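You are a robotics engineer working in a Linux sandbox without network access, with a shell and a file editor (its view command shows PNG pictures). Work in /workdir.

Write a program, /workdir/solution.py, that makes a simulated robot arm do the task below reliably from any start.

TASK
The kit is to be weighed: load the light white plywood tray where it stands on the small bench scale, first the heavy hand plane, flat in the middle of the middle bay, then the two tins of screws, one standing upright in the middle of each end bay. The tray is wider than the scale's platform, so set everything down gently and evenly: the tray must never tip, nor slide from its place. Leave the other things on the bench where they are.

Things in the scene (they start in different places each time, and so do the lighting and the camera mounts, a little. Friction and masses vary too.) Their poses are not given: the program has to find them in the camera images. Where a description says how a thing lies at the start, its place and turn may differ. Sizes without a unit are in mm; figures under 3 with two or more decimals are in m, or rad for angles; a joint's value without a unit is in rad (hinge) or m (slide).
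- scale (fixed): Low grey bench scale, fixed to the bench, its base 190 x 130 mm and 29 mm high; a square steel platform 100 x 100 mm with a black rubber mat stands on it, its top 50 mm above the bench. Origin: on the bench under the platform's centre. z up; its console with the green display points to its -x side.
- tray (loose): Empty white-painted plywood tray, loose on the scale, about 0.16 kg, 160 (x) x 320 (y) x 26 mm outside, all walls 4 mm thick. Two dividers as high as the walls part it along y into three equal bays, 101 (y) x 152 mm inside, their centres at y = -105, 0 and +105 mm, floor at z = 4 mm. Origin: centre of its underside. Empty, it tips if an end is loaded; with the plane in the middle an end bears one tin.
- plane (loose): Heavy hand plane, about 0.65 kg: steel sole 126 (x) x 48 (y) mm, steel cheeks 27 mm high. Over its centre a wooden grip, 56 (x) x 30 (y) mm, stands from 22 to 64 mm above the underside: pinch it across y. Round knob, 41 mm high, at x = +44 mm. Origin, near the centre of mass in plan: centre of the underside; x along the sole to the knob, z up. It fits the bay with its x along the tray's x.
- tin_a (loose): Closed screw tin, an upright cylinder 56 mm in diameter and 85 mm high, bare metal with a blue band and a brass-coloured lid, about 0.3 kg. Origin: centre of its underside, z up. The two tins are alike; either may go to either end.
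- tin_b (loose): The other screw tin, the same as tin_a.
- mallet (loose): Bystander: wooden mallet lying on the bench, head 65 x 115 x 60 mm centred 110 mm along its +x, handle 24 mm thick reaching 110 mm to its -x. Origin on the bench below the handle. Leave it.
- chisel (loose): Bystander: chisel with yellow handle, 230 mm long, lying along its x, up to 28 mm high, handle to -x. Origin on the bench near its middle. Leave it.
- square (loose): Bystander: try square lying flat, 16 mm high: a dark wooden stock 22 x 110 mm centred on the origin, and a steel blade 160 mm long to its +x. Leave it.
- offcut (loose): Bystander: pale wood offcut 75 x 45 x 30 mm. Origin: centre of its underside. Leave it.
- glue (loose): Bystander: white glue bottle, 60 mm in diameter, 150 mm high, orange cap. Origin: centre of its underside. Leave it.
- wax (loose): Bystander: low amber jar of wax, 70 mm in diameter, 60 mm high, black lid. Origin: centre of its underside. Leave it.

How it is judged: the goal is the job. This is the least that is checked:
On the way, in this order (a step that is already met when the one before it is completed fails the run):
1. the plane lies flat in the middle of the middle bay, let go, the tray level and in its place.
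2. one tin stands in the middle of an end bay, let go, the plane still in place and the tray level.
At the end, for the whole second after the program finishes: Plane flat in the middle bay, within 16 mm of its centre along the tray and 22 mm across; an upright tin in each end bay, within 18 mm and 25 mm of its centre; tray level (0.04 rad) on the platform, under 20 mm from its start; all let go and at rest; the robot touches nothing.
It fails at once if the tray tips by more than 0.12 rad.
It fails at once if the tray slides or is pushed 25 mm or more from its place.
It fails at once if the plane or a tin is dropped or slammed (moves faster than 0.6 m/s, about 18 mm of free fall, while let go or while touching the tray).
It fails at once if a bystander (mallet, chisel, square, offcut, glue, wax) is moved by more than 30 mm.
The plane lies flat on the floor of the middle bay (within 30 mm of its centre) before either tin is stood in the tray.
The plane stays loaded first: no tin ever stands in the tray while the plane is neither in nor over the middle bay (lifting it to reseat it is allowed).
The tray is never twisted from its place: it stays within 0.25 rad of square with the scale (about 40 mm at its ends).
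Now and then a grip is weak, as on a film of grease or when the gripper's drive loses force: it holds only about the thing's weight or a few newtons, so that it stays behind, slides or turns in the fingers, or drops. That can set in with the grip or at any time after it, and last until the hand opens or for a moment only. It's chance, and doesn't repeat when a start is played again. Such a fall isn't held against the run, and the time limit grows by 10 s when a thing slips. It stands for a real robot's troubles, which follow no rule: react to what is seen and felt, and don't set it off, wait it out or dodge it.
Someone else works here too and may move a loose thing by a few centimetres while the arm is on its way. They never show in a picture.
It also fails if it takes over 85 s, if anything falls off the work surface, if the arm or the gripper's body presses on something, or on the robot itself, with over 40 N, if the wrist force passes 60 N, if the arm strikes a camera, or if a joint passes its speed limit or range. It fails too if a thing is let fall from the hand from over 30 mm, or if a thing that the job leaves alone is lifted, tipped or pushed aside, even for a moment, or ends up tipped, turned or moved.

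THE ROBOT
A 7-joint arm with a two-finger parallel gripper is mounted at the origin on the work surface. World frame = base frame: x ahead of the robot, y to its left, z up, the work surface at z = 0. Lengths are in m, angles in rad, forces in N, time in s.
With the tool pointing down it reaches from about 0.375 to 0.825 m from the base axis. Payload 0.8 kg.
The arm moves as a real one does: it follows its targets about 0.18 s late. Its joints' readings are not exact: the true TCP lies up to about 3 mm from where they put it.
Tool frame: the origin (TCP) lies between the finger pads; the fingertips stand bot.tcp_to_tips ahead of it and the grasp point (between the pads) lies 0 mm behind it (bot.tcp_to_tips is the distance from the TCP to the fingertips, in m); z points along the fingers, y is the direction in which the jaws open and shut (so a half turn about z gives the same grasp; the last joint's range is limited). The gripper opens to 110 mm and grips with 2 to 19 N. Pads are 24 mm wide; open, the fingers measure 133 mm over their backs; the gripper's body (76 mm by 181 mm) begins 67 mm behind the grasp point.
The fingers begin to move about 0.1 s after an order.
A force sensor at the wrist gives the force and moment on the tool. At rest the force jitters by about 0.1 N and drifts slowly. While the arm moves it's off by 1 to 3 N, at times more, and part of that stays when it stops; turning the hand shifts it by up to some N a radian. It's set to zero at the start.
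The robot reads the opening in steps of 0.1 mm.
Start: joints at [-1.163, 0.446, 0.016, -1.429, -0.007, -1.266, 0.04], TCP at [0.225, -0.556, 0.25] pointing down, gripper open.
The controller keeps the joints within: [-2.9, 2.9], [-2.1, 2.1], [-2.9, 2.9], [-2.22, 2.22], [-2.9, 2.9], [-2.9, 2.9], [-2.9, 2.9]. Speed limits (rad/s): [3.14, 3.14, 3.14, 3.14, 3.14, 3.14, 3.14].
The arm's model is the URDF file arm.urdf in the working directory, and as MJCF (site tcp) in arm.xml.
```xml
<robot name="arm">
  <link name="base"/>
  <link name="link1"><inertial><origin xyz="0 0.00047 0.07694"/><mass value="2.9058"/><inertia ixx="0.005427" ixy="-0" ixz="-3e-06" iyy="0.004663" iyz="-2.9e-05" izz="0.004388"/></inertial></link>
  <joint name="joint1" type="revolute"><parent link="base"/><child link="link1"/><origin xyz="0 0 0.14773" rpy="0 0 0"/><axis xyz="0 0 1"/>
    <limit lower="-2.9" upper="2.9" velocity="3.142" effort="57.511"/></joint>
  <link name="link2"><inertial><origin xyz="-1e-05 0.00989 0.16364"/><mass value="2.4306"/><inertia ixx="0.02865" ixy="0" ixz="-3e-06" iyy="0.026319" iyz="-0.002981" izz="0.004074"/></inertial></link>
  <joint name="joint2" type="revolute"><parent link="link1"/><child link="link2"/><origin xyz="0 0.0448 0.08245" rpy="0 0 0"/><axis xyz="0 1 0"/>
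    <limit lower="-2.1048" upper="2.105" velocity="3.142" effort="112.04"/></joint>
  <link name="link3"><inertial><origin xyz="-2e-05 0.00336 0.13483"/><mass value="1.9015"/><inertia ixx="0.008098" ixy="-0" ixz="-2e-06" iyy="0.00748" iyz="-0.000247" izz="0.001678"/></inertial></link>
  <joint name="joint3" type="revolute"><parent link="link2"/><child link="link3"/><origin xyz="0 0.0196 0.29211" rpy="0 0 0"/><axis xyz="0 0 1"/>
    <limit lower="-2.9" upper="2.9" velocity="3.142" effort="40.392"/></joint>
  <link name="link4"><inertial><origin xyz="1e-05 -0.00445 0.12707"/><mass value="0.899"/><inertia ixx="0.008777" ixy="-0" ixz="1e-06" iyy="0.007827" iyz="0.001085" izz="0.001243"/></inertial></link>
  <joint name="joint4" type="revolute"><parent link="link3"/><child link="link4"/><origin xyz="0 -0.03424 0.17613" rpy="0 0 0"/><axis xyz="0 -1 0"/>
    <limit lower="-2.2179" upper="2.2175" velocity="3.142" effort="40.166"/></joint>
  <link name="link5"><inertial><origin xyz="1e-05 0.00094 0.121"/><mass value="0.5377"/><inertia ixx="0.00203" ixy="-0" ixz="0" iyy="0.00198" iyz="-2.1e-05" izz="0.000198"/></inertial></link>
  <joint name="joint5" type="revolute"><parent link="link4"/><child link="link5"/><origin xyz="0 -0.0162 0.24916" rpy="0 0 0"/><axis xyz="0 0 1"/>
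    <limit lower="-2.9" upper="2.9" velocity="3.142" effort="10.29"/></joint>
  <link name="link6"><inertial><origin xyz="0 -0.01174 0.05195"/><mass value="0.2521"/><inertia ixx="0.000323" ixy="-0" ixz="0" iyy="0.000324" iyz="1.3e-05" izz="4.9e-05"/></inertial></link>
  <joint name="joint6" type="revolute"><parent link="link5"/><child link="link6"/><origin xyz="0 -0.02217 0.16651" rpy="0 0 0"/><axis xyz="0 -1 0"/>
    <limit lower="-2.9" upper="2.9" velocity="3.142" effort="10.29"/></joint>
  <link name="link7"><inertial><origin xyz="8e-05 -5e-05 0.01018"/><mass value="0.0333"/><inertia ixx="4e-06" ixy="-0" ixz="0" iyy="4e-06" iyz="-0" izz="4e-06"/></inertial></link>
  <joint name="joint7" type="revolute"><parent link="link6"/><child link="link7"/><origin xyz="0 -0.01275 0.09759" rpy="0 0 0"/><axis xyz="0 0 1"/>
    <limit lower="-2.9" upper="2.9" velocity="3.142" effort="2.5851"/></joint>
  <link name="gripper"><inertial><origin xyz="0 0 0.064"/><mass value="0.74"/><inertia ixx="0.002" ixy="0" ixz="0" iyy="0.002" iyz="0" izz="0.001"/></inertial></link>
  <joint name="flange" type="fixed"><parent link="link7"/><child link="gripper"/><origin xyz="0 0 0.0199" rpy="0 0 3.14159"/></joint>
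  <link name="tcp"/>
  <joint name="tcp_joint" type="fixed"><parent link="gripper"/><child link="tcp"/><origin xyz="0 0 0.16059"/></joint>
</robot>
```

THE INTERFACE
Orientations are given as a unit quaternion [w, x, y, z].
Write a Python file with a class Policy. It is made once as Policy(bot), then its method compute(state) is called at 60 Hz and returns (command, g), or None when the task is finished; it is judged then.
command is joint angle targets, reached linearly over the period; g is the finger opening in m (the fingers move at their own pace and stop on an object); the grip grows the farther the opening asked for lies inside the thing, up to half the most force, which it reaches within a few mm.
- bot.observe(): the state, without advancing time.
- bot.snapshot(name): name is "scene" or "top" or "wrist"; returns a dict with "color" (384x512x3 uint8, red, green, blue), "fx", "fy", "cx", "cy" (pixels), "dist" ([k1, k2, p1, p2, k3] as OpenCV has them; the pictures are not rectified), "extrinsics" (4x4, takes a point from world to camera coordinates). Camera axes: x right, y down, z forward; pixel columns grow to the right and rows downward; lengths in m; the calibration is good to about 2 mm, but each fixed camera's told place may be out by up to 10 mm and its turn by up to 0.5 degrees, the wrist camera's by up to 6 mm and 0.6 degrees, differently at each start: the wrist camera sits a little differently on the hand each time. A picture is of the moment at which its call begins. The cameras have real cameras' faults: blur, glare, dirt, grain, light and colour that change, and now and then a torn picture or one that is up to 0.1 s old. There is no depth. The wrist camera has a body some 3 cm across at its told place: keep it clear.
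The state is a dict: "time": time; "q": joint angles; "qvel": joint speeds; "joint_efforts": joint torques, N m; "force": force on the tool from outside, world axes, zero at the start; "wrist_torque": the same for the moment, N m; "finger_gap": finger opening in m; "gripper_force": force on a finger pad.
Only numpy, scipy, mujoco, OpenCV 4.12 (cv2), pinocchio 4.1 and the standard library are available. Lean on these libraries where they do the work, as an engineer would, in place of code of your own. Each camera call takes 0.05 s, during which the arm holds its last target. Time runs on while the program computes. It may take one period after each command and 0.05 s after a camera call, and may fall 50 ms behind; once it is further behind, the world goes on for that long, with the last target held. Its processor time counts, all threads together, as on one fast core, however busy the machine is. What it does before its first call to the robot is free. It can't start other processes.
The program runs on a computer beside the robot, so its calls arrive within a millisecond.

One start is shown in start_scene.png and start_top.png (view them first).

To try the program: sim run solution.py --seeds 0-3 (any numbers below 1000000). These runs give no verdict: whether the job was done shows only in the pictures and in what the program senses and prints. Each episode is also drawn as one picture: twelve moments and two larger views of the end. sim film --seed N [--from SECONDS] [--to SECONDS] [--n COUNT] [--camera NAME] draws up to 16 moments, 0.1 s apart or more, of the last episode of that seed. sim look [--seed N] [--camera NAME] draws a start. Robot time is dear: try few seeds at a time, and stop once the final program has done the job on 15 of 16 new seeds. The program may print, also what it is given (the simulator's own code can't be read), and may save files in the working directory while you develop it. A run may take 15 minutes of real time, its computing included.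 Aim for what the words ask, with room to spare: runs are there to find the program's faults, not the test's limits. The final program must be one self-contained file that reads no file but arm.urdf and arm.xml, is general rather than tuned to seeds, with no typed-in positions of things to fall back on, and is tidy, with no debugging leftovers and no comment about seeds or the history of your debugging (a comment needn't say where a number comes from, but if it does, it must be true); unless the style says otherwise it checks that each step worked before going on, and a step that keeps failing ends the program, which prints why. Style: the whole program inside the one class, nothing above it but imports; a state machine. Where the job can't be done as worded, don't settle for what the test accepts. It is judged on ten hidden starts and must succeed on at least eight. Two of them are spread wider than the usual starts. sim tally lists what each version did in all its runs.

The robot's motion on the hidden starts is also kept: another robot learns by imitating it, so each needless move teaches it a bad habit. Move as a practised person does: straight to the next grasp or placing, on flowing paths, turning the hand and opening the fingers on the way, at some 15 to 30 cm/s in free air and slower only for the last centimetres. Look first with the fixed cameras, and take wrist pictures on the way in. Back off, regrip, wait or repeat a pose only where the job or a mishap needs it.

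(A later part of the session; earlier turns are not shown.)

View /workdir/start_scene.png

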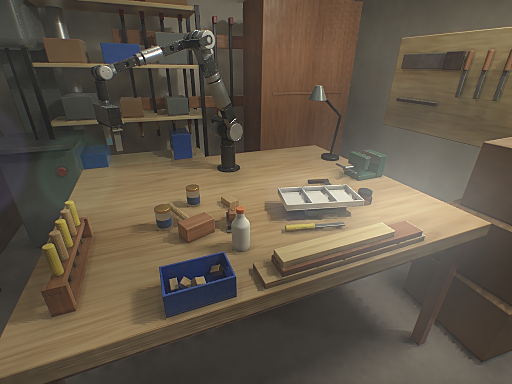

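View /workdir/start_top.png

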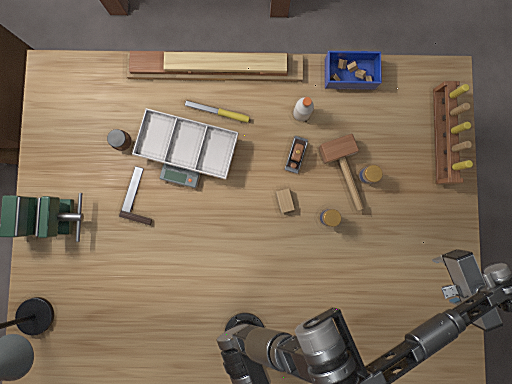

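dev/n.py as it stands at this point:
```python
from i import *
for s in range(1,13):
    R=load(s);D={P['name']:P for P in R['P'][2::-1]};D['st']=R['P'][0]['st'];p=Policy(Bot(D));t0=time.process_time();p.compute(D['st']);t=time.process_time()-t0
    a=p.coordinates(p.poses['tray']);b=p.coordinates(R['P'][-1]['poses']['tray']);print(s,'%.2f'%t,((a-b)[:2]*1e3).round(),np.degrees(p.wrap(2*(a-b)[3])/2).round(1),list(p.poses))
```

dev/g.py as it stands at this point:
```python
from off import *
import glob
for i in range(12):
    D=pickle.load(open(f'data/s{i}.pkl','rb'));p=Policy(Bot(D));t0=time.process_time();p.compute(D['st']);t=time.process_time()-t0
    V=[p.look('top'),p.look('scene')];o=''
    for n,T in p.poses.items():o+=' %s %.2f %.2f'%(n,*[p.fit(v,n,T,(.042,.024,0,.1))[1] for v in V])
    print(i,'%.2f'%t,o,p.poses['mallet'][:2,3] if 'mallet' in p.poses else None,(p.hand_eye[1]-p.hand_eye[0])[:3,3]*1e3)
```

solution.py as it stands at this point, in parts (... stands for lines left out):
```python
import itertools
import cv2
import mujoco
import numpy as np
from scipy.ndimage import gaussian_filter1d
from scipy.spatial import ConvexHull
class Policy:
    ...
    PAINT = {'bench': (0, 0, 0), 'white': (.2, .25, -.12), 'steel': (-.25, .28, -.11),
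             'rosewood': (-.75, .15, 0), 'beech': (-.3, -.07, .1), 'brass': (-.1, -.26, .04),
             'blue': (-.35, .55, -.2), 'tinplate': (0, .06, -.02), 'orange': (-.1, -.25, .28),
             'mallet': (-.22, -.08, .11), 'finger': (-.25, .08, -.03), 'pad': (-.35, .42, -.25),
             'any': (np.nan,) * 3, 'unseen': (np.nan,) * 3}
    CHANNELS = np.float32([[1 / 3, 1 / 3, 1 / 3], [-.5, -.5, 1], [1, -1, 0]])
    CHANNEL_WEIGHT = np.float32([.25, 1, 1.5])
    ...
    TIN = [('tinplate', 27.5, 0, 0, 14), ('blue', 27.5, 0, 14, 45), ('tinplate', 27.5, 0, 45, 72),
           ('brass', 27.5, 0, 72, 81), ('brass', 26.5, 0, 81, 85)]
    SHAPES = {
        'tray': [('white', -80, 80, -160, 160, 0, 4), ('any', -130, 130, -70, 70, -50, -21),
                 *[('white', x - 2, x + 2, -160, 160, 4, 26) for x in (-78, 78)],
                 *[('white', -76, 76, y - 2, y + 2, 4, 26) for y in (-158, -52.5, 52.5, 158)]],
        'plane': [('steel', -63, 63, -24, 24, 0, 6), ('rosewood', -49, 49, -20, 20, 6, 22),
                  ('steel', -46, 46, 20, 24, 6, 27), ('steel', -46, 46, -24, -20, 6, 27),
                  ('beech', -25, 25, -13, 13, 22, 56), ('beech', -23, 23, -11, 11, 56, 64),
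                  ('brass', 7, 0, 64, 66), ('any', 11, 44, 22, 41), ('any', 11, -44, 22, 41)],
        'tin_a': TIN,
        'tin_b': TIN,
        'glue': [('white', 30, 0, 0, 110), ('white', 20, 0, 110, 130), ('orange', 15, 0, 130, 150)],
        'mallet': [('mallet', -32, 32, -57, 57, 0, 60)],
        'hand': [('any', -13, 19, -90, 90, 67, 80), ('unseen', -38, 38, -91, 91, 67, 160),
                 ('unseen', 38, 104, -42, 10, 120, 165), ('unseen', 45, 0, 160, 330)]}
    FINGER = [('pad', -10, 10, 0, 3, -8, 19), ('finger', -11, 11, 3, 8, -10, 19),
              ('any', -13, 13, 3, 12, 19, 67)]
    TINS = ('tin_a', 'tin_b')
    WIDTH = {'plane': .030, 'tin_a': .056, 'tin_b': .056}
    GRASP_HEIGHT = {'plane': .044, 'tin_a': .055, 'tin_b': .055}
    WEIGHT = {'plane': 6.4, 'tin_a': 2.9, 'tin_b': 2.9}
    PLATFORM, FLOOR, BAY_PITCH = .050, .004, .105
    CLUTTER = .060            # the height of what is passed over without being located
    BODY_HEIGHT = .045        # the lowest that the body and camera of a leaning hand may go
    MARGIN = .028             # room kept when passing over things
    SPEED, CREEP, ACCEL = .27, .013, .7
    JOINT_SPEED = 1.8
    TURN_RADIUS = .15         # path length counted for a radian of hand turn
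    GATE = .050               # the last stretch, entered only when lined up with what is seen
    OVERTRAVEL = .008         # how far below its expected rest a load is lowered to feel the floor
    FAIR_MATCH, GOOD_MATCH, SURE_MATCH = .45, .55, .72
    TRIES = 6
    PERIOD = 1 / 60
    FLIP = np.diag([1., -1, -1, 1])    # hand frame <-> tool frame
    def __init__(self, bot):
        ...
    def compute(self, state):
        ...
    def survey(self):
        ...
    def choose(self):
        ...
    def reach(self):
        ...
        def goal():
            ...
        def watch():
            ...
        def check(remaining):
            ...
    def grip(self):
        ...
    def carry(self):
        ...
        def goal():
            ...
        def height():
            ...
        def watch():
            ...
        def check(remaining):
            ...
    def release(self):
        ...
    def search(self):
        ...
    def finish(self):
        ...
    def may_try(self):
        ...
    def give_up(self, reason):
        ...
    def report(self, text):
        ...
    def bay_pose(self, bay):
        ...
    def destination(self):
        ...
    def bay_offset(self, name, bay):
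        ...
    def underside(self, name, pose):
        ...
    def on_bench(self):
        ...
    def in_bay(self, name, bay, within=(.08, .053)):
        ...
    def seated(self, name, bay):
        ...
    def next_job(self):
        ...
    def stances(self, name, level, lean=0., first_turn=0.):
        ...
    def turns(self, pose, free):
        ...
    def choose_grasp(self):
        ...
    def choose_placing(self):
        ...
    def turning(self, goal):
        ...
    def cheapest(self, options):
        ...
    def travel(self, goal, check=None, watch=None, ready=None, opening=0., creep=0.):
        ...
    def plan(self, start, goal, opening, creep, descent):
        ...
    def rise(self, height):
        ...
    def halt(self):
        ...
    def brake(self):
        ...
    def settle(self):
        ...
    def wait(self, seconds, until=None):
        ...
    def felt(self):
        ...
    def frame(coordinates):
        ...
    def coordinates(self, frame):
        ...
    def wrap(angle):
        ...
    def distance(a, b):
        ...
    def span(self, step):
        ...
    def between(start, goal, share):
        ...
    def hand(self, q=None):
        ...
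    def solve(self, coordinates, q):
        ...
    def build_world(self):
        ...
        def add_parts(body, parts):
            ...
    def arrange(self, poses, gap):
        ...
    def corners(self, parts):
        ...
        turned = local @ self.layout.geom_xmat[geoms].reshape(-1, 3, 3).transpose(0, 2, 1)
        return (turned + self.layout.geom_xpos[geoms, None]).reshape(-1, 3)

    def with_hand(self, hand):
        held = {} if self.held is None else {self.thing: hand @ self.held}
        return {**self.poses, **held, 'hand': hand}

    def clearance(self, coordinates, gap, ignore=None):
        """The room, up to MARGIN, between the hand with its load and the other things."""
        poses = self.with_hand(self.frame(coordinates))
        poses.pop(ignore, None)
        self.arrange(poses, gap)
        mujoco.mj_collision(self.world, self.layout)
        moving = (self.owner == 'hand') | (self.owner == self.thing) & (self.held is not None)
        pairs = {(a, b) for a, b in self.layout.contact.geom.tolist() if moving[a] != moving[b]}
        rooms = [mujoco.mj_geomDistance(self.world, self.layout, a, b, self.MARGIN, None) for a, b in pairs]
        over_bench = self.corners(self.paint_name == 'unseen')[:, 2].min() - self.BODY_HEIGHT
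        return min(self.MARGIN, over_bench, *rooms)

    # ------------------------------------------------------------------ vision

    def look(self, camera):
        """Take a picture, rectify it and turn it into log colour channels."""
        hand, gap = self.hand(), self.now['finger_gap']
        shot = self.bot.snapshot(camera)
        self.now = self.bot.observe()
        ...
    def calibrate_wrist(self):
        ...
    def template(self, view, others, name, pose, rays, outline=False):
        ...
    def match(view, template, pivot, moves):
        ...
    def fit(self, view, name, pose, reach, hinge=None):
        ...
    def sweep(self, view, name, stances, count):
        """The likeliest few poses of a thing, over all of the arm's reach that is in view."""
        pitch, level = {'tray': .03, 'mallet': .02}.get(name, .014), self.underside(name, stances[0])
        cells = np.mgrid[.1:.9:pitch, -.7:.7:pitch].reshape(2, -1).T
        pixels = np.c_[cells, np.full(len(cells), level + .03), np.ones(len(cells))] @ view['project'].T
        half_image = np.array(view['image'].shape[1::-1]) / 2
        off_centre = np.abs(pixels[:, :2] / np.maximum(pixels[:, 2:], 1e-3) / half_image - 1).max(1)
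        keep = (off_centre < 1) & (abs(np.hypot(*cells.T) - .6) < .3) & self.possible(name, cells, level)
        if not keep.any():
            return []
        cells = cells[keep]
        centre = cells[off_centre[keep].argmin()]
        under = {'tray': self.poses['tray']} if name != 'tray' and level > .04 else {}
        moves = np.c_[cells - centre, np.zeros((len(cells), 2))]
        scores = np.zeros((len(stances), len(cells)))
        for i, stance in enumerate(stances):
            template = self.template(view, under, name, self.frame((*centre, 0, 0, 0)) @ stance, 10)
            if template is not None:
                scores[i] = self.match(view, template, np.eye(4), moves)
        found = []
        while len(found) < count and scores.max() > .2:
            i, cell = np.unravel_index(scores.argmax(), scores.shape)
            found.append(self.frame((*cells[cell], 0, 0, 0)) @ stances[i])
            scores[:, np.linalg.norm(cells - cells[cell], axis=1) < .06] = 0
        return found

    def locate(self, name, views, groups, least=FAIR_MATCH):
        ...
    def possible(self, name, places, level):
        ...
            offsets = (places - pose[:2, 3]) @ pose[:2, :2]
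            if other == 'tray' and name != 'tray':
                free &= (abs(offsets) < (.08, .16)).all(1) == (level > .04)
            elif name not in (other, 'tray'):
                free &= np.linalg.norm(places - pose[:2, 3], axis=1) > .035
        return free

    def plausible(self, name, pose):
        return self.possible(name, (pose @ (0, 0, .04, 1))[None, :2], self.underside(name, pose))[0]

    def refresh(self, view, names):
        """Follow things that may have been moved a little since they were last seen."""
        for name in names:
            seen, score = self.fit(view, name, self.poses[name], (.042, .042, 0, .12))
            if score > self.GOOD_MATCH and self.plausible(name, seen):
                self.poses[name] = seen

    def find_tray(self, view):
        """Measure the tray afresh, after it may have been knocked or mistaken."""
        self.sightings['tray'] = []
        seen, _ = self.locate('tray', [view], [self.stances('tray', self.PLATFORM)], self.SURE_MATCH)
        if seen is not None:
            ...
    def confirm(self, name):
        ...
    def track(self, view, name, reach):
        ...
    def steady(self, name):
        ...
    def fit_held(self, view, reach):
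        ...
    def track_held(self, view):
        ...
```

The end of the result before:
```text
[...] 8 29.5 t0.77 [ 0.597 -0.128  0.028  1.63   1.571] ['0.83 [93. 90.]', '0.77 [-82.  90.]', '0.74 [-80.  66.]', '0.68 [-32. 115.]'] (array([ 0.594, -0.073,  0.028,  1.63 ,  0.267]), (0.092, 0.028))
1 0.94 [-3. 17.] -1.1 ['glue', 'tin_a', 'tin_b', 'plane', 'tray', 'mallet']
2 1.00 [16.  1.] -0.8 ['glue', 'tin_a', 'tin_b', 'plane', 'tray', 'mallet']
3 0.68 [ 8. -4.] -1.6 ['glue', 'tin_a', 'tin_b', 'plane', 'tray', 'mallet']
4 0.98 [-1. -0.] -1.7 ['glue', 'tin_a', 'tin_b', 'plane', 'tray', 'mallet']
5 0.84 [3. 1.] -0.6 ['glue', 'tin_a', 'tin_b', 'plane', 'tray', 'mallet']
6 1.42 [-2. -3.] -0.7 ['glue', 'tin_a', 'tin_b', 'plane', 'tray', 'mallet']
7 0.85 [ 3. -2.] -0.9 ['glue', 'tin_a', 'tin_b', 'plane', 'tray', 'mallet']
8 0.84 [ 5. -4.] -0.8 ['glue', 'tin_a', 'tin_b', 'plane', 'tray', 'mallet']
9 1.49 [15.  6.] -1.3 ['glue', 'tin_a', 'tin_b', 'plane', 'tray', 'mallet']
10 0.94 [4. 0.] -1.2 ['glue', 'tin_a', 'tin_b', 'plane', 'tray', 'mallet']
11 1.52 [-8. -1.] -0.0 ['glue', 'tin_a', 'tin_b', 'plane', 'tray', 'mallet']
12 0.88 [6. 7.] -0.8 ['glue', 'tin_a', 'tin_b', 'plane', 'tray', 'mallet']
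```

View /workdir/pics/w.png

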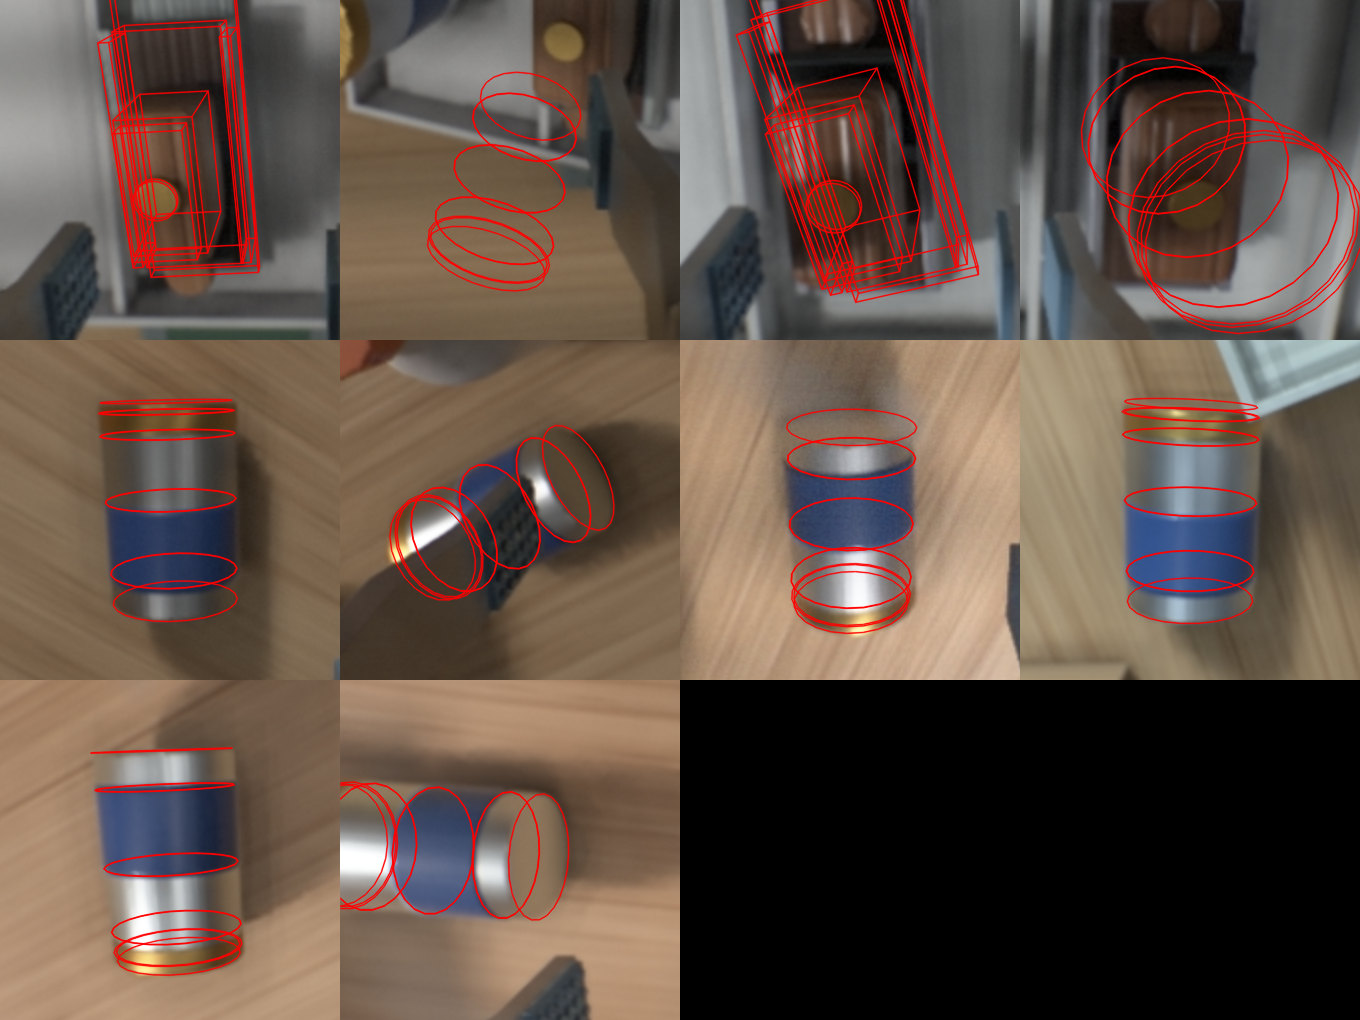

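```bash
cd /workdir; python - <<'E'
s=open('solution.py').read()
def rep(a,b,n=1):
    global s
    assert s.count(a)==n,(a,s.count(a))
    s=s.replace(a,b)
def between(a,b,new):
    global s
    i=s.index(a);j=s.index(b,i);s=s[:i]+new+s[j:]
between("    def clearance(","    # ------------------------------------------------------------------ vision",'''    def separation(self, some, others):
        """The least distance, up to MARGIN, between two sets of parts, as last arranged."""
        mujoco.mj_collision(self.world, self.layout)
        pairs = {(a, b) for a, b in self.layout.contact.geom.tolist()
                 if some[a] and others[b] or some[b] and others[a]}
        return min((mujoco.mj_geomDistance(self.world, self.layout, a, b, self.MARGIN, None)
                    for a, b in pairs), default=self.MARGIN)

    def clearance(self, coordinates, gap, ignore=None):
        """The room, up to MARGIN, between the hand with its load and the other things."""
        poses = self.with_hand(self.frame(coordinates))
        poses.pop(ignore, None)
        self.arrange(poses, gap)
        moving = (self.owner == 'hand') | (self.owner == self.thing) & (self.held is not None)
        over_bench = self.corners(self.paint_name == 'unseen')[:, 2].min() - self.BODY_HEIGHT
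        return min(self.separation(moving, ~moving), over_bench)

''')
between("    def plausible(","    def refresh",'''    def plausible(self, name, pose):
        """Whether a thing could rest in a pose: in a free place, and not through the tray."""
        if not self.possible(name, (pose @ (0, 0, .04, 1))[None, :2], self.underside(name, pose))[0]:
            return False
        if name == 'tray' or 'tray' not in self.poses:
            return True
        self.arrange({'tray': self.poses['tray'], name: pose}, 0)
        return self.separation(self.owner == name, self.paint_name == 'white') > -.012

''')
rep("""        found = []
        while len(found) < count and scores.max() > .2:""","""        found, least = [], max(.2, .7 * scores.max())
        while len(found) < count and scores.max() > least:""")
open('solution.py','w').write(s)
E
export OMP_NUM_THREADS=1; python dev/o.py 19 20 7| grep -v place; python dev/n.py;python dev/g.py | cut -c1-130; cat solution.py
```

```text
19 6.5 t0.52 [ 0.606  0.156  0.054 -0.009 -0.   ] ['0.87 [-1. -0.]', '0.86 [ 1. 10.]', '0.83 [176.  10.]', '0.69 [94. 10.]'] (array([ 0.606,  0.156,  0.098, -0.009, -0.   ]), (0.066, 0.012526284939118918))
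19 16.3 t1.19 [0.629 0.25  0.066 1.474 0.45 ] ['0.77 [84. 26.]', '0.77 [34. 26.]', '0.69 [-5. 90.]', '0.69 [94. 26.]'] (array([0.631, 0.274, 0.116, 1.474, 0.45 ]), (0.092, 0.026526894710668398))
20 5.9 t0.35 [ 0.581  0.109  0.054 -0.044 -0.   ] ['0.79 [-13.  10.]', '0.76 [-3. -0.]', '0.60 [20. 10.]', '0.00 [68. -0.]'] (array([ 0.581,  0.109,  0.098, -0.044, -0.   ]), (0.05, 0.013288889903953273))
not found
7 15.4 t0.63 [ 0.496 -0.074  0.028  1.26   1.571] ['0.84 [72. 90.]', '0.77 [252.  90.]', '0.77 [ 80. 115.]', '0.75 [-104.  115.]'] (array([ 0.512, -0.022,  0.028,  1.26 , -0.   ]), (0.092, 0.019000000000000013))
1 0.55 [-3. 17.] -1.1 ['glue', 'tin_a', 'tin_b', 'plane', 'tray', 'mallet']
2 0.75 [16.  1.] -0.8 ['glue', 'tin_a', 'tin_b', 'plane', 'tray', 'mallet']
3 0.77 [ 8. -4.] -1.6 ['glue', 'tin_a', 'tin_b', 'plane', 'tray', 'mallet']
4 0.94 [-1. -0.] -1.7 ['glue', 'tin_a', 'tin_b', 'plane', 'tray', 'mallet']
5 0.66 [3. 1.] -0.6 ['glue', 'tin_a', 'tin_b', 'plane', 'tray', 'mallet']
6 0.93 [-2. -3.] -0.7 ['glue', 'tin_a', 'tin_b', 'plane', 'tray', 'mallet']
7 0.57 [ 3. -2.] -0.9 ['glue', 'tin_a', 'tin_b', 'plane', 'tray', 'mallet']
8 0.55 [ 5. -4.] -0.8 ['glue', 'tin_a', 'tin_b', 'plane', 'tray', 'mallet']
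9 1.15 [15.  6.] -1.3 ['glue', 'tin_a', 'tin_b', 'plane', 'tray', 'mallet']
10 0.65 [4. 0.] -1.2 ['glue', 'tin_a', 'tin_b', 'plane', 'tray', 'mallet']
11 0.81 [-8. -1.] -0.0 ['glue', 'tin_a', 'tin_b', 'plane', 'tray', 'mallet']
12 0.52 [6. 7.] -0.8 ['glue', 'tin_a', 'tin_b', 'plane', 'tray', 'mallet']
0 0.61  glue 0.77 0.77 tin_a 0.84 0.85 tin_b 0.85 0.85 plane 0.81 0.64 tray 0.85 0.49 mallet 0.69 0.50 [ 0.443 -0.621] [ 2.936 -0.
1 0.60  glue 0.65 0.47 tin_a 0.77 0.84 tin_b 0.85 0.85 plane 0.81 0.72 tray 0.82 0.80 mallet 0.69 0.72 [ 0.414 -0.565] [ 1.704 -6.
2 0.67  glue 0.78 0.78 tin_a 0.80 0.82 tin_b 0.82 0.86 plane 0.75 0.68 tray 0.87 0.66 mallet 0.40 0.62 [ 0.556 -0.536] [ 3.212 -1.
3 0.75  glue 0.77 0.62 tin_a 0.84 0.83 tin_b 0.80 0.77 plane 0.78 0.68 tray 0.82 0.43 mallet 0.63 0.73 [ 0.542 -0.503] [-0.723 -1.
4 0.86  glue 0.76 0.76 tin_a 0.79 0.85 tin_b 0.85 0.86 plane 0.80 0.69 tray 0.86 0.60 mallet 0.53 0.67 [ 0.537 -0.514] [-1.564 -1.
5 0.67  glue 0.77 0.78 tin_a 0.79 0.85 tin_b 0.84 0.85 plane 0.83 0.58 tray 0.85 0.76 mallet 0.66 0.68 [ 0.555 -0.499] [-4.524 -0.
6 1.29  glue 0.79 0.65 tin_a 0.80 0.81 tin_b 0.68 0.56 plane 0.74 0.59 tray 0.83 0.48 mallet 0.47 0.68 [ 0.562 -0.465] [ 0.007 -0.
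7 0.53  glue 0.78 0.75 tin_a 0.81 0.87 tin_b 0.67 0.75 plane 0.77 0.67 tray 0.87 0.71 mallet 0.44 0.70 [ 0.542 -0.515] [ 0.328 -3.
8 0.81  glue 0.79 0.54 tin_a 0.83 0.79 tin_b 0.81 0.77 plane 0.79 0.58 tray 0.85 0.45 mallet 0.54 0.59 [ 0.523 -0.504] [ 0.687 -4.
9 1.06  glue 0.72 0.67 tin_a 0.78 0.83 tin_b 0.74 0.84 plane 0.70 0.65 tray 0.72 0.65 mallet 0.33 0.68 [ 0.567 -0.46 ] [-0.347  0.
10 0.62  glue 0.76 0.77 tin_a 0.70 0.86 tin_b 0.84 0.87 plane 0.80 0.67 tray 0.89 0.67 mallet 0.65 0.70 [ 0.523 -0.501] [ 3.262 -5
11 1.36  glue 0.76 0.54 tin_a 0.84 0.87 tin_b 0.81 0.85 plane 0.72 0.70 tray 0.52 0.75 mallet 0.53 0.69 [ 0.605 -0.55 ] [ 3.97  -0
import itertools

import cv2
import mujoco
import numpy as np
from scipy.ndimage import gaussian_filter1d
from scipy.spatial import ConvexHull


class Policy:
    """Loads the tray on the scale: the plane in the middle bay, then a tin in each end bay.

    A state machine. Each state is a generator that yields once per control period and
    returns the name of the next state:

        survey -> choose -> reach -> grip -> carry -> release -> choose ... -> finish
        a thing is dropped, missed or not where expected -> search -> choose
        a grip weakens soon after the lift -> carry (back to the bench) -> release -> choose

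    Things are found by ray casting painted solid models and correlating them with the
    pictures. Their poses are 4x4 matrices. A hand pose is (x, y, z, yaw, pitch) of a frame
    at the TCP with z up the fingers, y along the jaws and x towards the wrist camera.
    """

    # Colours relative to the bench, as log ratios: brightness, blue - yellow, red - green.
    PAINT = {'bench': (0, 0, 0), 'white': (.2, .25, -.12), 'steel': (-.25, .28, -.11),
             'rosewood': (-.75, .15, 0), 'beech': (-.3, -.07, .1), 'brass': (-.1, -.26, .04),
             'blue': (-.35, .55, -.2), 'tinplate': (0, .06, -.02), 'orange': (-.1, -.25, .28),
             'mallet': (-.22, -.08, .11), 'finger': (-.25, .08, -.03), 'pad': (-.35, .42, -.25),
             'any': (np.nan,) * 3, 'unseen': (np.nan,) * 3}
    CHANNELS = np.float32([[1 / 3, 1 / 3, 1 / 3], [-.5, -.5, 1], [1, -1, 0]])
    CHANNEL_WEIGHT = np.float32([.25, 1, 1.5])

    # Parts in mm: boxes (paint, x0, x1, y0, y1, z0, z1), upright cylinders (paint, r, x, z0, z1).
    # The scale's console and the plane's knob are unpainted and doubled, so either way round fits.
    TIN = [('tinplate', 27.5, 0, 0, 14), ('blue', 27.5, 0, 14, 45), ('tinplate', 27.5, 0, 45, 72),
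           ('brass', 27.5, 0, 72, 81), ('brass', 26.5, 0, 81, 85)]
    SHAPES = {
        'tray': [('white', -80, 80, -160, 160, 0, 4), ('any', -130, 130, -70, 70, -50, -21),
                 *[('white', x - 2, x + 2, -160, 160, 4, 26) for x in (-78, 78)],
                 *[('white', -76, 76, y - 2, y + 2, 4, 26) for y in (-158, -52.5, 52.5, 158)]],
        'plane': [('steel', -63, 63, -24, 24, 0, 6), ('rosewood', -49, 49, -20, 20, 6, 22),
                  ('steel', -46, 46, 20, 24, 6, 27), ('steel', -46, 46, -24, -20, 6, 27),
                  ('beech', -25, 25, -13, 13, 22, 56), ('beech', -23, 23, -11, 11, 56, 64),
                  ('brass', 7, 0, 64, 66), ('any', 11, 44, 22, 41), ('any', 11, -44, 22, 41)],
        'tin_a': TIN,
        'tin_b': TIN,
        'glue': [('white', 30, 0, 0, 110), ('white', 20, 0, 110, 130), ('orange', 15, 0, 130, 150)],
        'mallet': [('mallet', -32, 32, -57, 57, 0, 60)],
        'hand': [('any', -13, 19, -90, 90, 67, 80), ('unseen', -38, 38, -91, 91, 67, 160),
                 ('unseen', 38, 104, -42, 10, 120, 165), ('unseen', 45, 0, 160, 330)]}
    FINGER = [('pad', -10, 10, 0, 3, -8, 19), ('finger', -11, 11, 3, 8, -10, 19),
              ('any', -13, 13, 3, 12, 19, 67)]

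    TINS = ('tin_a', 'tin_b')
    WIDTH = {'plane': .030, 'tin_a': .056, 'tin_b': .056}
    GRASP_HEIGHT = {'plane': .044, 'tin_a': .055, 'tin_b': .055}
    WEIGHT = {'plane': 6.4, 'tin_a': 2.9, 'tin_b': 2.9}
    PLATFORM, FLOOR, BAY_PITCH = .050, .004, .105
    CLUTTER = .060            # the height of what is passed over without being located
    BODY_HEIGHT = .045        # the lowest that the body and camera of a leaning hand may go
    MARGIN = .028             # room kept when passing over things
    SPEED, CREEP, ACCEL = .27, .013, .7
    JOINT_SPEED = 1.8
    TURN_RADIUS = .15         # path length counted for a radian of hand turn
    GATE = .050               # the last stretch, entered only when lined up with what is seen
    OVERTRAVEL = .008         # how far below its expected rest a load is lowered to feel the floor
    FAIR_MATCH, GOOD_MATCH, SURE_MATCH = .45, .55, .72
    TRIES = 6
    PERIOD = 1 / 60
    FLIP = np.diag([1., -1, -1, 1])    # hand frame <-> tool frame

    def __init__(self, bot):
        cv2.setNumThreads(1)
        self.bot = bot
        self.arm = mujoco.MjModel.from_xml_path('arm.xml')
        self.arm_data = mujoco.MjData(self.arm)
        self.build_world()
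        self.lens_maps = {}
        self.hand_eye = None          # (told, corrected) pose of the wrist camera on the hand
        self.poses = {}               # where the things that are not in the hand are believed to be
        self.homes = {}               # where each load last stood on the bench, and the tray's place
        self.sightings = {name: [] for name in self.SHAPES}    # recent poses from the wrist camera
        self.seen_at = -np.inf        # time of the last of them
        self.tries = dict.fromkeys(self.WIDTH, 0)
        self.thing = None             # the load being dealt with
        self.bay = None               # its bay: -1, 0 or 1, or None for its home on the bench
        self.held = None              # its pose in the hand frame, while gripped
        self.doubtful = None          # a fallen load that is not seen well enough to leave as it lies
        self.slides = 0               # how often it has been seen to move in this grip
        self.now = self.q = self.target = self.opening = None
        self.velocity = np.zeros(5)
        self.forces = []
        self.state = self.survey()

    def compute(self, state):
        self.now = state
        self.forces = self.forces[-29:] + [np.array(state['force'])]
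        if self.q is None:
            self.q = np.array(state['q'])
            self.target = self.coordinates(self.hand(self.q))
            self.opening = state['finger_gap']
        while True:
            try:
                next(self.state)
            except StopIteration as change:
                if change.value is None:
                    return None
                self.state = getattr(self, change.value)()
            else:
                self.q = self.solve(self.target, self.q)
                return self.q, self.opening

    # ------------------------------------------------------------------ states

    def survey(self):
        """Locate everything with the fixed cameras and check the wrist camera's mount."""
        for _ in range(self.TRIES):
            views = [self.look('top'), self.look('scene')]
            self.poses = {}
            for name in ('glue', *self.TINS, 'plane', 'tray', 'mallet'):
                pose, _ = self.locate(name, views, [self.stances(name, self.PLATFORM * (name == 'tray'))])
                if pose is not None:
                    self.poses[name] = pose
            missing = [name for name in ('tray', *self.WIDTH) if name not in self.poses]
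            if not missing:
                self.calibrate_wrist()
                return 'choose'
            yield from self.wait(.3)
        return self.give_up(f'cannot find {", ".join(missing)}')

    def choose(self):
        """Take up the first part of the job that is not done."""
        yield from ()
        if 'tray' in self.homes and self.distance(self.poses['tray'], self.homes['tray']) > .02:
            return self.give_up('the tray has left its place')
        job = self.next_job()
        if job is None:
            return 'finish'
        self.thing, self.bay = job
        return 'reach' if self.may_try() else None

    def reach(self):
        """Bring the open fingers round the thing, following it with the wrist camera."""
        name, expected, start = self.thing, self.poses[self.thing], self.target.copy()
        choice = self.choose_grasp()
        if choice is None:
            return self.give_up(f'no room or reach to grasp {name}')
        grasp, opening, room = choice

        def goal():
            return self.coordinates(self.poses[name] @ grasp)

        def watch():
            view = self.look('wrist')
            if self.track(view, name, (.054, .054, 0, .36)):
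                self.refresh(view, [other for other in self.on_bench() if other != name
                                    and self.distance(self.poses[other], self.poses[name]) < .15])
                cramped = self.clearance(goal(), opening, ignore=name) < min(.01, room - .006)
                if self.steady(name) and (cramped or self.distance(self.poses[name], expected) > .035):
                    return 'it has moved'

        def check(remaining):
            if opening > self.opening or self.span(self.target - start) > .1 or remaining < .1:
                self.opening = opening
            if np.linalg.norm(self.felt()) > 8:
                return 'bumped into something'

        outcome = yield from self.travel(goal, check, watch, lambda: self.steady(name), opening)
        if outcome == 'arrived':
            return 'grip'
        self.report(f'reaching for {name}: {outcome}')
        if outcome == 'it has moved':
            return 'choose'
        self.halt()
        yield from self.rise(self.target[2] + .04)
        return 'search'

    def grip(self):
        """Close the fingers, check the width and force of the grip, and see how the thing sits."""
        name = self.thing
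        yield from self.wait(.3, lambda: self.hand()[2, 3] < self.target[2] + .006)
        self.opening = self.WIDTH[name] - .02
        yield from self.wait(.9, lambda: self.now['gripper_force'] > 7)
        if abs(self.now['finger_gap'] - self.WIDTH[name]) > .004 or self.now['gripper_force'] < 5:
            self.report(f'no firm grip on {name}')
            return 'search'
        self.halt()
        self.target[2] += .001    # closing presses the thing down a little
        pose = self.poses.pop(name)
        if name not in self.homes or pose[2, 3] < .001:
            self.homes[name] = self.frame((*pose[:2, 3], 0, self.coordinates(pose)[3], 0))
        held = np.linalg.inv(self.hand()) @ pose
        self.held = self.frame((held[0, 3], 0, held[2, 3], 0, np.arctan2(held[0, 2], held[2, 2])))
        self.sightings[name], self.slides, self.doubtful = [], 0, None
        yield
        held, score = self.fit_held(self.look('wrist'), (.006, 0, 0, 0))
        if score > self.GOOD_MATCH:
            self.held = held
        elif pose[2, 2] < .9:
            self.report(f'{name} does not lie in the fingers as expected')
            self.held = None
            return 'search'
        return 'carry'

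    def carry(self):
        """Take the thing to its place and lower it until its weight is borne."""
        name, weight, slides = self.thing, self.WEIGHT[self.thing], self.slides
        turn = self.choose_placing()
        if turn is None and self.bay is not None:
            self.bay = None
            turn = self.choose_placing()
        if turn is None:
            return self.give_up(f'no room or reach to set down {name}')
        doubt = .012 if slides else .006

        def goal():
            spot = self.destination() @ self.frame((0, 0, -self.OVERTRAVEL, turn, 0))
            return self.coordinates(spot @ np.linalg.inv(self.held))

        def height():
            return (self.hand() @ self.held)[2, 3] - self.destination()[2, 3]

        def watch():
            view = self.look('wrist')
            if self.distance(view['hand'], self.poses['tray']) < .18:
                self.track(view, 'tray', (.012, .012, 0, .05) if self.steady('tray') else (.042, .042, 0, .3))
            self.track_held(view)

        def check(remaining):
            if self.now['finger_gap'] < self.WIDTH[name] - (.002 if self.now['gripper_force'] < .5 else .008):
                return 'slipped out of the fingers'
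            landing, slid = remaining < self.GATE + .03, self.slides > slides
< truncated lines 263-709 >
...on(self.world, self.layout)
        pairs = {(a, b) for a, b in self.layout.contact.geom.tolist()
                 if some[a] and others[b] or some[b] and others[a]}
        return min((mujoco.mj_geomDistance(self.world, self.layout, a, b, self.MARGIN, None)
                    for a, b in pairs), default=self.MARGIN)

    def clearance(self, coordinates, gap, ignore=None):
        """The room, up to MARGIN, between the hand with its load and the other things."""
        poses = self.with_hand(self.frame(coordinates))
        poses.pop(ignore, None)
        self.arrange(poses, gap)
        moving = (self.owner == 'hand') | (self.owner == self.thing) & (self.held is not None)
        over_bench = self.corners(self.paint_name == 'unseen')[:, 2].min() - self.BODY_HEIGHT
        return min(self.separation(moving, ~moving), over_bench)

    # ------------------------------------------------------------------ vision

    def look(self, camera):
        """Take a picture, rectify it and turn it into log colour channels."""
        hand, gap = self.hand(), self.now['finger_gap']
        shot = self.bot.snapshot(camera)
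        self.now = self.bot.observe()
        lens = np.array([[shot['fx'], 0, shot['cx']], [0, shot['fy'], shot['cy']], [0, 0, 1]])
        if camera not in self.lens_maps:
            self.lens_maps[camera] = cv2.initUndistortRectifyMap(
                lens, np.array(shot['dist']), None, lens, shot['color'].shape[1::-1], cv2.CV_16SC2)
        image = cv2.remap(shot['color'], *self.lens_maps[camera], cv2.INTER_LINEAR,
                          borderMode=cv2.BORDER_REPLICATE)
        image = cv2.log(cv2.GaussianBlur(image.astype(np.float32), (0, 0), 1) + 12)
        image = cv2.transform(image, self.CHANNEL_WEIGHT[:, None] * self.CHANNELS)
        place = np.linalg.inv(shot['extrinsics'])
        if camera == 'wrist' and self.hand_eye:
            told, corrected = self.hand_eye
            hand = place @ np.linalg.inv(told)
            place = hand @ corrected
        return dict(image=image, place=place, project=lens @ np.linalg.inv(place)[:3], hand=hand, gap=gap)

    def calibrate_wrist(self):
        """Correct the wrist camera's told place by where it sees the finger pads."""
        for _ in range(3):
            view = self.look('wrist')
            hand = view['hand']
            seen, score = self.fit(view, 'hand', hand, (.012, .012, .006, 0))
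            if score > self.FAIR_MATCH:
                break
        else:
            seen = hand
        self.hand_eye = np.linalg.inv(hand) @ view['place'], np.linalg.inv(seen) @ view['place']

    def template(self, view, others, name, pose, rays, outline=False):
        """Points on and round a thing with their expected colours, from a rays x rays grid.

        What other things hide is left out. With `outline`, only points at colour edges are kept.
        """
        self.arrange({**others, name: pose}, view['gap'])
        project, eye = view['project'], view['place'][:3, 3]
        mine = (self.owner == name) & np.isfinite(self.paint[:, 0])
        box = self.corners(mine) @ project[:, :3].T + project[:, 3]
        if box[:, 2].min() < .02:
            return None
        low, high = (box[:, :2] / box[:, 2:]).min(0), (box[:, :2] / box[:, 2:]).max(0)
        border, area = (.11 if outline else .22) * (high - low).min(), np.prod(high - low)
        low = np.maximum(low - border, 2)
        high = np.minimum(high + border, np.array(view['image'].shape[1::-1]) - 3)
        if np.prod(np.maximum(high - low, 0)) < .5 * area:
            return None

        pitch = np.sqrt(np.prod(high - low)) / rays
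        u, v = np.meshgrid(np.arange(low[0], high[0], pitch), np.arange(low[1], high[1], pitch))
        rows, columns = u.shape
        # Rows and columns are staggered, so that straight edges are sampled finer than the grid.
        u = u + pitch * (np.arange(rows)[:, None] * .618 % 1 - .5)
        v = v + pitch * (np.arange(columns) * .618 % 1 - .5)
        directions = np.c_[u.ravel(), v.ravel(), np.ones(u.size)] @ np.linalg.inv(project[:, :3]).T
        geom, depth, normal = np.empty(u.size, np.int32), np.empty(u.size), np.zeros(3 * u.size)
        mujoco.mj_multiRay(self.world, self.layout, eye, directions.ravel(), np.uint8([1, 0, 0, 0, 0, 0]),
                           True, -1, geom, depth, normal, u.size, 3.)
        own = mine[geom]
        if own.sum() < .08 * u.size:
            return None
        # Bare tinplate mirrors the bench from its sides, but looks grey where it faces up.
        colour, upward = self.paint[geom], np.abs(normal[2::3])
        colour[(self.paint_name[geom] == 'tinplate') & (upward > .7)] = self.PAINT['steel']
        colour[:, 0] -= .3 * (geom >= 0) * (1 - upward)

        away, nearest = cv2.distanceTransformWithLabels(
            np.uint8(~own).reshape(u.shape), cv2.DIST_L2, 3, labelType=cv2.DIST_LABEL_PIXEL)
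        own_depth = depth[own][nearest.ravel() - 1]
        around = ~own & (away.ravel() <= max(border / pitch, 1.5))
        on_tray = (self.owner == 'tray')[geom] & np.isfinite(colour[:, 0]) & (depth > own_depth)
        keep = own | max(around & (geom < 0), around & on_tray, key=np.sum)
        if outline:
            steps = cv2.morphologyEx(np.nan_to_num(colour).reshape(rows, columns, 3), cv2.MORPH_GRADIENT,
                                     np.ones((3, 3), np.uint8))
            keep &= steps.max(2).ravel() > .1
        if keep.sum() < 20:
            return None
        colour = colour[keep] * self.CHANNEL_WEIGHT
        colour -= colour.mean(0)
        return eye + directions[keep] * own_depth[keep, None], colour / (np.linalg.norm(colour) + 1e-6)

    @staticmethod
    def match(view, template, pivot, moves):
        """A template's correlation with the picture after each move (x, y, z, yaw) of the pivot frame."""
        points, colour = template
        local = np.float32(np.c_[(points - pivot[:3, 3]) @ pivot[:3, :3], np.ones(len(points))].T)
        moved = np.tile(np.eye(4), (len(moves), 1, 1))
        moved[:, :3, 3] = moves[:, :3]
        moved[:, 0, 0] = moved[:, 1, 1] = np.cos(moves[:, 3])
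        moved[:, 1, 0], moved[:, 0, 1] = np.sin(moves[:, 3]), -np.sin(moves[:, 3])
        cameras = np.float32(view['project'] @ pivot @ moved).transpose(1, 0, 2).reshape(-1, 4)
        u, v, w = (cameras @ local).reshape(3, len(moves), -1)
        w = np.maximum(w, 1e-3)
        seen = cv2.remap(view['image'], u / w, v / w, cv2.INTER_LINEAR, borderMode=cv2.BORDER_REPLICATE)
        seen = seen.reshape(len(moves), -1)
        mean = seen @ np.tile(np.eye(3, dtype=np.float32) / len(points), (len(points), 1))
        spread = np.einsum('ij,ij->i', seen, seen) - len(points) * (mean ** 2).sum(1)
        return seen @ colour.ravel() / np.sqrt(np.maximum(spread, 0) + len(points) * .025 ** 2)

    def fit(self, view, name, pose, reach, hinge=None):
        """The best (pose, score) within about `reach` (x, y, z, turn) of a pose, coarse to fine.

        It is moved along the world's axes and turned about the vertical, or else moved along
        the axes of the frame `hinge` and turned about its z.
        """
        step, scores = np.array([.006, .006, .006, .05 if name == 'tray' else .12]), []
        counts = np.ceil(np.divide(reach, step) - 1e-6)
        if name in (*self.TINS, 'glue') and hinge is None and pose[2, 2] > .99:
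            counts[3] = 0
        for rays, rounds, outline in ((20 if name == 'tray' else 13, 1, False), (26, 2, False), (52, 3, True)):
            template = self.template(view, self.with_hand(view['hand']), name, pose, rays, outline)
            if template is None:
                return pose, 0.
            pivot = self.frame((*template[0].mean(0), 0, 0)) if hinge is None else hinge
            best = np.zeros(4)
            for _ in range(rounds):
                moves = best + (np.indices((2 * counts + 1).astype(int)).reshape(4, -1).T - counts) * step
                score = self.match(view, template, pivot, moves)
                best, step, counts = moves[score.argmax()], step * .65, np.minimum(counts, 1)
            scores.append(score.max())
            pose = pivot @ self.frame((*best, 0)) @ np.linalg.inv(pivot) @ pose
        return pose, float(np.mean(scores[1:]))

    def sweep(self, view, name, stances, count):
        """The likeliest few poses of a thing, over all of the arm's reach that is in view."""
        pitch, level = {'tray': .03, 'mallet': .02}.get(name, .014), self.underside(name, stances[0])
        cells = np.mgrid[.1:.9:pitch, -.7:.7:pitch].reshape(2, -1).T
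        pixels = np.c_[cells, np.full(len(cells), level + .03), np.ones(len(cells))] @ view['project'].T
        half_image = np.array(view['image'].shape[1::-1]) / 2
        off_centre = np.abs(pixels[:, :2] / np.maximum(pixels[:, 2:], 1e-3) / half_image - 1).max(1)
        keep = (off_centre < 1) & (abs(np.hypot(*cells.T) - .6) < .3) & self.possible(name, cells, level)
        if not keep.any():
            return []
        cells = cells[keep]
        centre = cells[off_centre[keep].argmin()]
        under = {'tray': self.poses['tray']} if name != 'tray' and level > .04 else {}
        moves = np.c_[cells - centre, np.zeros((len(cells), 2))]
        scores = np.zeros((len(stances), len(cells)))
        for i, stance in enumerate(stances):
            template = self.template(view, under, name, self.frame((*centre, 0, 0, 0)) @ stance, 10)
            if template is not None:
                scores[i] = self.match(view, template, np.eye(4), moves)
        found, least = [], max(.2, .7 * scores.max())
        while len(found) < count and scores.max() > least:
            i, cell = np.unravel_index(scores.argmax(), scores.shape)
            found.append(self.frame((*cells[cell], 0, 0, 0)) @ stances[i])
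            scores[:, np.linalg.norm(cells - cells[cell], axis=1) < .06] = 0
        return found

    def locate(self, name, views, groups, least=FAIR_MATCH):
        """A thing's (pose or None, score) among groups of stances: each view proposes, all judge."""
        best, best_score = None, least
        for view in views:
            for stances in groups:
                for guess in self.sweep(view, name, stances, 3):
                    pose, score = self.fit(view, name, guess, (.018, .018, 0, .6 if name in self.TINS else .24))
                    fits = [(pose, score) if other is view else self.fit(other, name, pose, (.042, .024, 0, .1))
                            for other in views]
                    scores = [score for _, score in fits]
                    # Leaning on something is the less likely way to rest.
                    score = (max(scores) + np.mean(scores)) / 2 - .04 * (.01 < abs(pose[2, 2]) < .999)
                    if score > best_score and self.plausible(name, pose):
                        best, best_score = fits[0][0] if scores[0] > .8 * max(scores) else pose, score
                    if best_score > self.SURE_MATCH:
                        break
            if best_score > self.SURE_MATCH:
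                break
        return best, best_score

    def possible(self, name, places, level):
        """For places (x, y), whether a thing could rest there on a level, given the others."""
        free = np.ones(len(places), bool)
        for other, pose in self.poses.items():
            offsets = (places - pose[:2, 3]) @ pose[:2, :2]
            if other == 'tray' and name != 'tray':
                free &= (abs(offsets) < (.08, .16)).all(1) == (level > .04)
            elif name not in (other, 'tray'):
                free &= np.linalg.norm(places - pose[:2, 3], axis=1) > .035
        return free

    def plausible(self, name, pose):
        """Whether a thing could rest in a pose: in a free place, and not through the tray."""
        if not self.possible(name, (pose @ (0, 0, .04, 1))[None, :2], self.underside(name, pose))[0]:
            return False
        if name == 'tray' or 'tray' not in self.poses:
            return True
        self.arrange({'tray': self.poses['tray'], name: pose}, 0)
        return self.separation(self.owner == name, self.paint_name == 'white') > -.012

    def refresh(self, view, names):
        """Follow things that may have been moved a little since they were last seen."""
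        for name in names:
            seen, score = self.fit(view, name, self.poses[name], (.042, .042, 0, .12))
            if score > self.GOOD_MATCH and self.plausible(name, seen):
                self.poses[name] = seen

    def find_tray(self, view):
        """Measure the tray afresh, after it may have been knocked or mistaken."""
        self.sightings['tray'] = []
        seen, _ = self.locate('tray', [view], [self.stances('tray', self.PLATFORM)], self.SURE_MATCH)
        if seen is not None:
            half_turns = np.round((self.coordinates(seen)[3] - self.coordinates(self.poses['tray'])[3]) / np.pi)
            self.poses['tray'] = seen @ self.frame((0, 0, 0, half_turns * np.pi, 0))

    def confirm(self, name):
        """Whether the wrist camera sees a thing close to where it is believed to be."""
        for _ in range(3):
            seen, score = self.fit(self.look('wrist'), name, self.poses[name], (.018, .018, 0, .12))
            if score > self.GOOD_MATCH:
                self.poses[name] = seen
                return True
        return False

    def track(self, view, name, reach):
        """Update a thing's pose to the middle one of its last sightings. Returns whether it was seen."""
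        seen, score = self.fit(view, name, self.poses[name], reach)
        if score < self.GOOD_MATCH or not self.plausible(name, seen):
            return False
        recent = self.sightings[name] = self.sightings[name][-6 if name == 'tray' else -2:] + [seen]
        self.poses[name] = min(recent[::-1], key=lambda pose: sum(self.distance(pose, o) for o in recent))
        self.seen_at = self.now['time']
        return True

    def steady(self, name):
        """Whether sightings agree on a thing's pose. For a load the latest must, and be fresh."""
        agree = [self.distance(self.poses[name], pose) < .005 for pose in self.sightings[name]]
        return sum(agree) >= 2 and (name == 'tray' or agree[-1] and self.now['time'] - self.seen_at < .5)

    def fit_held(self, view, reach):
        """The held thing's (pose in the hand, score). `reach` is forwards, up, 0, and about the jaws."""
        hand = view['hand']
        hinge = self.frame((*self.coordinates(hand)[:4], 0))[:, [0, 2, 1, 3]]
        seen, score = self.fit(view, self.thing, hand @ self.held, reach, hinge)
        return np.linalg.inv(hand) @ seen, score

    def track_held(self, view):
        """Follow the held thing if it has plainly slid down or swung between the pads."""
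        held, score = self.fit_held(view, (0, .036, 0, .48))
        if score > max(self.GOOD_MATCH, self.fit_held(view, (0, 0, 0, 0))[1] + .09):
            self.held = held
            self.slides += 1
```

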